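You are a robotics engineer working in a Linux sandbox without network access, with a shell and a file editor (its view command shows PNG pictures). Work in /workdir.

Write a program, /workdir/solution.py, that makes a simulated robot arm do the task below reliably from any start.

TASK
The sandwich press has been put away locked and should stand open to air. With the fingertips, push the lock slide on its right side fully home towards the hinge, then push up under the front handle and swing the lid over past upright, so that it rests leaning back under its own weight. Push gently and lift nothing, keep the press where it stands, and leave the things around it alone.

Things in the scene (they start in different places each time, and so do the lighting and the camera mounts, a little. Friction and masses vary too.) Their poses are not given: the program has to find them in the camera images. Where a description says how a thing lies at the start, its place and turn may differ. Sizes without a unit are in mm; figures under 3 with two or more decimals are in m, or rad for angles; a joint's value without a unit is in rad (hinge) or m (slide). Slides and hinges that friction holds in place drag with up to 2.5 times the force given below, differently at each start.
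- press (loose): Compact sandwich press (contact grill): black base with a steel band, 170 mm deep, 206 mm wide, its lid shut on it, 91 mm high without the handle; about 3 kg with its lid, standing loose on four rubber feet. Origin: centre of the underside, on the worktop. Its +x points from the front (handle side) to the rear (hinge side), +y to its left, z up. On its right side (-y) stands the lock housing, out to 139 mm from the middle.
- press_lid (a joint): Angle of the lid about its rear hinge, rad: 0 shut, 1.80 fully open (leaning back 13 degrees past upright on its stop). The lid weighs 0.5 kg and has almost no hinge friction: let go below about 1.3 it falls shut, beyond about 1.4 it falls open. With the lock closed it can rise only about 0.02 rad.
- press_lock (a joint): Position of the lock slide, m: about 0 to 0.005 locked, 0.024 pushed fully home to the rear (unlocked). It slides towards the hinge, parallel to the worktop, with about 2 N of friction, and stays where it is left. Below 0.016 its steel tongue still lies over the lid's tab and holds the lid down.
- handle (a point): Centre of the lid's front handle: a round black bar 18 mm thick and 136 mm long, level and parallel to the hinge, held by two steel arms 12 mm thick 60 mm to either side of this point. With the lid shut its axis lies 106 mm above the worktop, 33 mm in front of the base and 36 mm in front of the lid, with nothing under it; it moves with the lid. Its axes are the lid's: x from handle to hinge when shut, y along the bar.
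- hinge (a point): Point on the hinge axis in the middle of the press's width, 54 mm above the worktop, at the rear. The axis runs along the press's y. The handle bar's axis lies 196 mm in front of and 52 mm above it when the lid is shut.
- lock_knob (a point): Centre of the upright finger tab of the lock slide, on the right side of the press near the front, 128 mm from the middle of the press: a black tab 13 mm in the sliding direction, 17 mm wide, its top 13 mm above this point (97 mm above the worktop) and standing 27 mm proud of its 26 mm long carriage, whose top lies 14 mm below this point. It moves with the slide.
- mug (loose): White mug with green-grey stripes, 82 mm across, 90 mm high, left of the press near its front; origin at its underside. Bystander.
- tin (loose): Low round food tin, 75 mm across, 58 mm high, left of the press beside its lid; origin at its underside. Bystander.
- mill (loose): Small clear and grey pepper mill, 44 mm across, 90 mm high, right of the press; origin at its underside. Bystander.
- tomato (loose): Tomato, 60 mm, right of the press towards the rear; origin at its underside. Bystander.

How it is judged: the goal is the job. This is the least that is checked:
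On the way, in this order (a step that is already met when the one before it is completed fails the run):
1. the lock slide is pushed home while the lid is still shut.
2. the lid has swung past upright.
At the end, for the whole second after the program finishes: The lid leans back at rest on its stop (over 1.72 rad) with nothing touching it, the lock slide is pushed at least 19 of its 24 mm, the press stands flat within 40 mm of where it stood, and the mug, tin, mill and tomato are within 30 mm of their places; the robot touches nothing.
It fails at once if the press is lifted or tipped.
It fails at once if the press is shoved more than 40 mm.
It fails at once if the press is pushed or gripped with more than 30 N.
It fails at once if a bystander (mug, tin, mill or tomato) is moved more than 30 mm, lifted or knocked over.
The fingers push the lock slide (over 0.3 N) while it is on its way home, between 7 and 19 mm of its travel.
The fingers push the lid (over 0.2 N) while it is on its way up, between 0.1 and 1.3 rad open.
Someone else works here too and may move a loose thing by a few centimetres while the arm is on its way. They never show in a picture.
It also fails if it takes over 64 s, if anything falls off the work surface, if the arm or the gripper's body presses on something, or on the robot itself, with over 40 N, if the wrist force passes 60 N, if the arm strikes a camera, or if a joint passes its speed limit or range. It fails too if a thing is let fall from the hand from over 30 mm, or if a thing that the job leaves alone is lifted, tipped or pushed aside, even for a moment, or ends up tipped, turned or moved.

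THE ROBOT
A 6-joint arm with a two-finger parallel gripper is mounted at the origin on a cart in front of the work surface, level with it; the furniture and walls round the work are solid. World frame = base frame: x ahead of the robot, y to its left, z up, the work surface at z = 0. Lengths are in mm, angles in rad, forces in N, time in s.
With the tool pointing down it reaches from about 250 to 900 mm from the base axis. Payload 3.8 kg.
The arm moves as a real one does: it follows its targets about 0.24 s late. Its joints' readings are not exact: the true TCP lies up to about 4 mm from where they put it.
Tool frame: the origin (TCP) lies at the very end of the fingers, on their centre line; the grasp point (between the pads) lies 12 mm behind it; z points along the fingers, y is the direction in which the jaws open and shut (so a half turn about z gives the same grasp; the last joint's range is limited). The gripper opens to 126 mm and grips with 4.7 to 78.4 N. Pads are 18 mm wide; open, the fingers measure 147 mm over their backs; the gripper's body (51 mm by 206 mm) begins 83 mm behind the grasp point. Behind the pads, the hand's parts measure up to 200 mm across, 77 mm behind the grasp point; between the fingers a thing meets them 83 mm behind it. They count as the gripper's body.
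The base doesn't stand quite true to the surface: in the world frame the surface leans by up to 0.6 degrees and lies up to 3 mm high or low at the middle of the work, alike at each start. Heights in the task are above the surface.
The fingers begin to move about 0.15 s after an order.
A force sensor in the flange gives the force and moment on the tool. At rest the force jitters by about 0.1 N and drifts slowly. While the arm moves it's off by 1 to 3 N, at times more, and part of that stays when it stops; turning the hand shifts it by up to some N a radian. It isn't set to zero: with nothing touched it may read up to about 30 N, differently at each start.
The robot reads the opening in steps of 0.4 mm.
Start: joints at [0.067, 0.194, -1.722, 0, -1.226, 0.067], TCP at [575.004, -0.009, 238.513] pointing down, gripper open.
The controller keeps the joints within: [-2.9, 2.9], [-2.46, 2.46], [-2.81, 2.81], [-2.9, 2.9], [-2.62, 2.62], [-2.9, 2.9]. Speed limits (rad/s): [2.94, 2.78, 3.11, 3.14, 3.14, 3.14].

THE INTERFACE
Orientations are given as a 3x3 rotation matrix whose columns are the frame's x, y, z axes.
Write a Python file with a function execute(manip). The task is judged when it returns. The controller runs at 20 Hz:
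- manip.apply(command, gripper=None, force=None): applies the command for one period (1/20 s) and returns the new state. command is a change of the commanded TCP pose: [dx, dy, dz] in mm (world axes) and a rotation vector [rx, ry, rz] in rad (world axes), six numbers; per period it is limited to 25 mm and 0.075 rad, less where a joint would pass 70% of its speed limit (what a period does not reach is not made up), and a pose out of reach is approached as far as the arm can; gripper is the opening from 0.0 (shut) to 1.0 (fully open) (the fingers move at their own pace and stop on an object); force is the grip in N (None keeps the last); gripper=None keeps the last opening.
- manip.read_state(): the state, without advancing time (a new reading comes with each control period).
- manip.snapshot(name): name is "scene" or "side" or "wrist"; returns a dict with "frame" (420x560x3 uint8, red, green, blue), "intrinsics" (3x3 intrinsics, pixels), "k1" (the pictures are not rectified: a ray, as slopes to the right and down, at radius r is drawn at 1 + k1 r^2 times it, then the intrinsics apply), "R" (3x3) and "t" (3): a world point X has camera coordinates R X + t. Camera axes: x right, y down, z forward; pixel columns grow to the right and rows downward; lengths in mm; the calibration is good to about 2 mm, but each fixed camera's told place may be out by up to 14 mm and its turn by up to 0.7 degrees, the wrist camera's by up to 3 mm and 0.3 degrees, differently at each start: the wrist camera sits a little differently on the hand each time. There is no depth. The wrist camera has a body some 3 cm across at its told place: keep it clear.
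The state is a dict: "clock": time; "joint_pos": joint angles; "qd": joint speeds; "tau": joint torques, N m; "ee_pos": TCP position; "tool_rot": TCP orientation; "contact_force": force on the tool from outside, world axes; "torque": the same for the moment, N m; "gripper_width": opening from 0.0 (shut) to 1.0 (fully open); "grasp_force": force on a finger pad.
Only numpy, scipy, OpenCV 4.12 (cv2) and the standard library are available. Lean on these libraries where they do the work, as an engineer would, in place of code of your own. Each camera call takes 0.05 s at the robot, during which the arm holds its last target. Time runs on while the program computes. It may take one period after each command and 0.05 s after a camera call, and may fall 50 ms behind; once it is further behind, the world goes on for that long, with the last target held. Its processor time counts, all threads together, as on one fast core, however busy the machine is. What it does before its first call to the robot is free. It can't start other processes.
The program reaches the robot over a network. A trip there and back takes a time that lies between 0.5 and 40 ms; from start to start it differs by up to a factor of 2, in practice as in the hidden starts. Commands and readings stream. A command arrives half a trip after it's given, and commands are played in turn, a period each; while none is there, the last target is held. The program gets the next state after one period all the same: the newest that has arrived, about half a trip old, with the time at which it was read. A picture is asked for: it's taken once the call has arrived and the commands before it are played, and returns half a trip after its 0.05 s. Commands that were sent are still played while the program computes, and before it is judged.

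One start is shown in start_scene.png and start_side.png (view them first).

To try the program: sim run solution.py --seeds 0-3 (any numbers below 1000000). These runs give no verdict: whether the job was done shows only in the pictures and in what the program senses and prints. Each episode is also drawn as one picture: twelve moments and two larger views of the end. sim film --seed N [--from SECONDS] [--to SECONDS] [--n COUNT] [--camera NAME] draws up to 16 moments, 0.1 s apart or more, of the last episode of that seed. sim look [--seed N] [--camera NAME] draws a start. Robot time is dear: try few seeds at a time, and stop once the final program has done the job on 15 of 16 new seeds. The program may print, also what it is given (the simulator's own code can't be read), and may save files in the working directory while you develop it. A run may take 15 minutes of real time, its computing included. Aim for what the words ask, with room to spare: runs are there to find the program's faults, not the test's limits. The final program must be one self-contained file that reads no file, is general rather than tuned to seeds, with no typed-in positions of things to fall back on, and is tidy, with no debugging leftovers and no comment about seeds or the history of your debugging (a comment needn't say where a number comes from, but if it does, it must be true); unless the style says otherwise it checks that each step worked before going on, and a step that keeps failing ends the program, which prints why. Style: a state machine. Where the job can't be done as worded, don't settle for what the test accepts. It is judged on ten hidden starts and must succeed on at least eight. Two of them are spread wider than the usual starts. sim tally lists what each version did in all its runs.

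View /workdir/start_scene.png

View /workdir/start_side.png

```bash
cd /workdir; ls -la; sim --help; sim run --help; sim look --help; sim film --help; python3 -V; nproc
```

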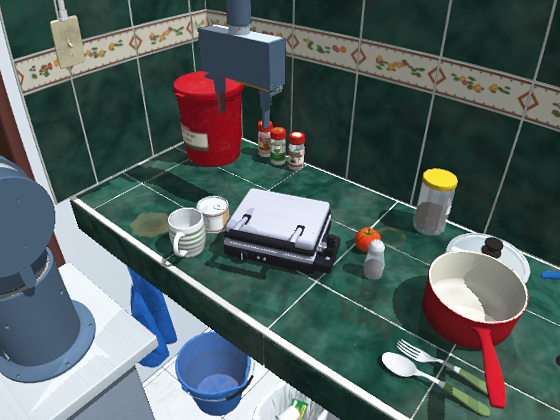

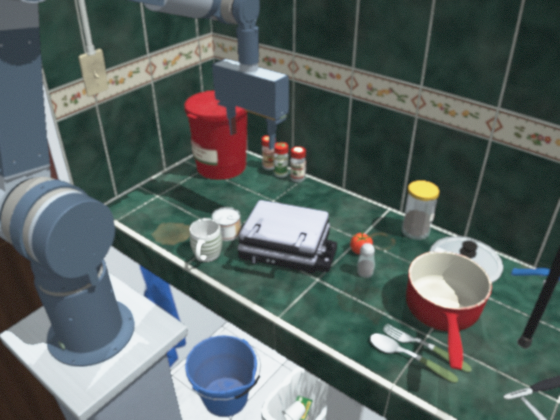

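```text
total 752
drwxr-xr-x  3 agent agent   4096 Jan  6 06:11 .
drwxr-xr-x 23 root  root    4096 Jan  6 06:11 ..
drwxr-xr-x  2 agent agent   4096 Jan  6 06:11 pics
-rw-r--r--  1 agent agent 380980 Jan  1  1970 start_scene.png
-rw-r--r--  1 agent agent 370345 Jan  1  1970 start_side.png
usage: sim [-h] {run,look,film,tally} ...

positional arguments:
  {run,look,film,tally}

options:
  -h, --help            show this help message and exit
usage: sim run [-h] [--seeds SEEDS] [--film] program

positional arguments:
  program

options:
  -h, --help     show this help message and exit
  --seeds SEEDS
  --film
usage: sim look [-h] [--seed SEED] [--camera CAMERA]

options:
  -h, --help       show this help message and exit
  --seed SEED
  --camera CAMERA
usage: sim film [-h] [--seed SEED] [--from START] [--to STOP] [--n N]
                [--camera CAMERA]

options:
  -h, --help       show this help message and exit
  --seed SEED
  --from START
  --to STOP
  --n N
  --camera CAMERA
Python 3.13.15
4
```

```bash
cd /workdir; for s in 0 1 2; do sim look --seed $s --camera wrist; done; sim look --seed 1; ls pics; sim tally
```

```text
picture: /workdir/pics/look_1.png
picture: /workdir/pics/look_2.png
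picture: /workdir/pics/look_3.png
picture: /workdir/pics/look_4.png
look_1.png
look_2.png
look_3.png
look_4.png
no runs yet
```

View /workdir/pics/look_1.png

View /workdir/pics/look_2.png

View /workdir/pics/look_4.png

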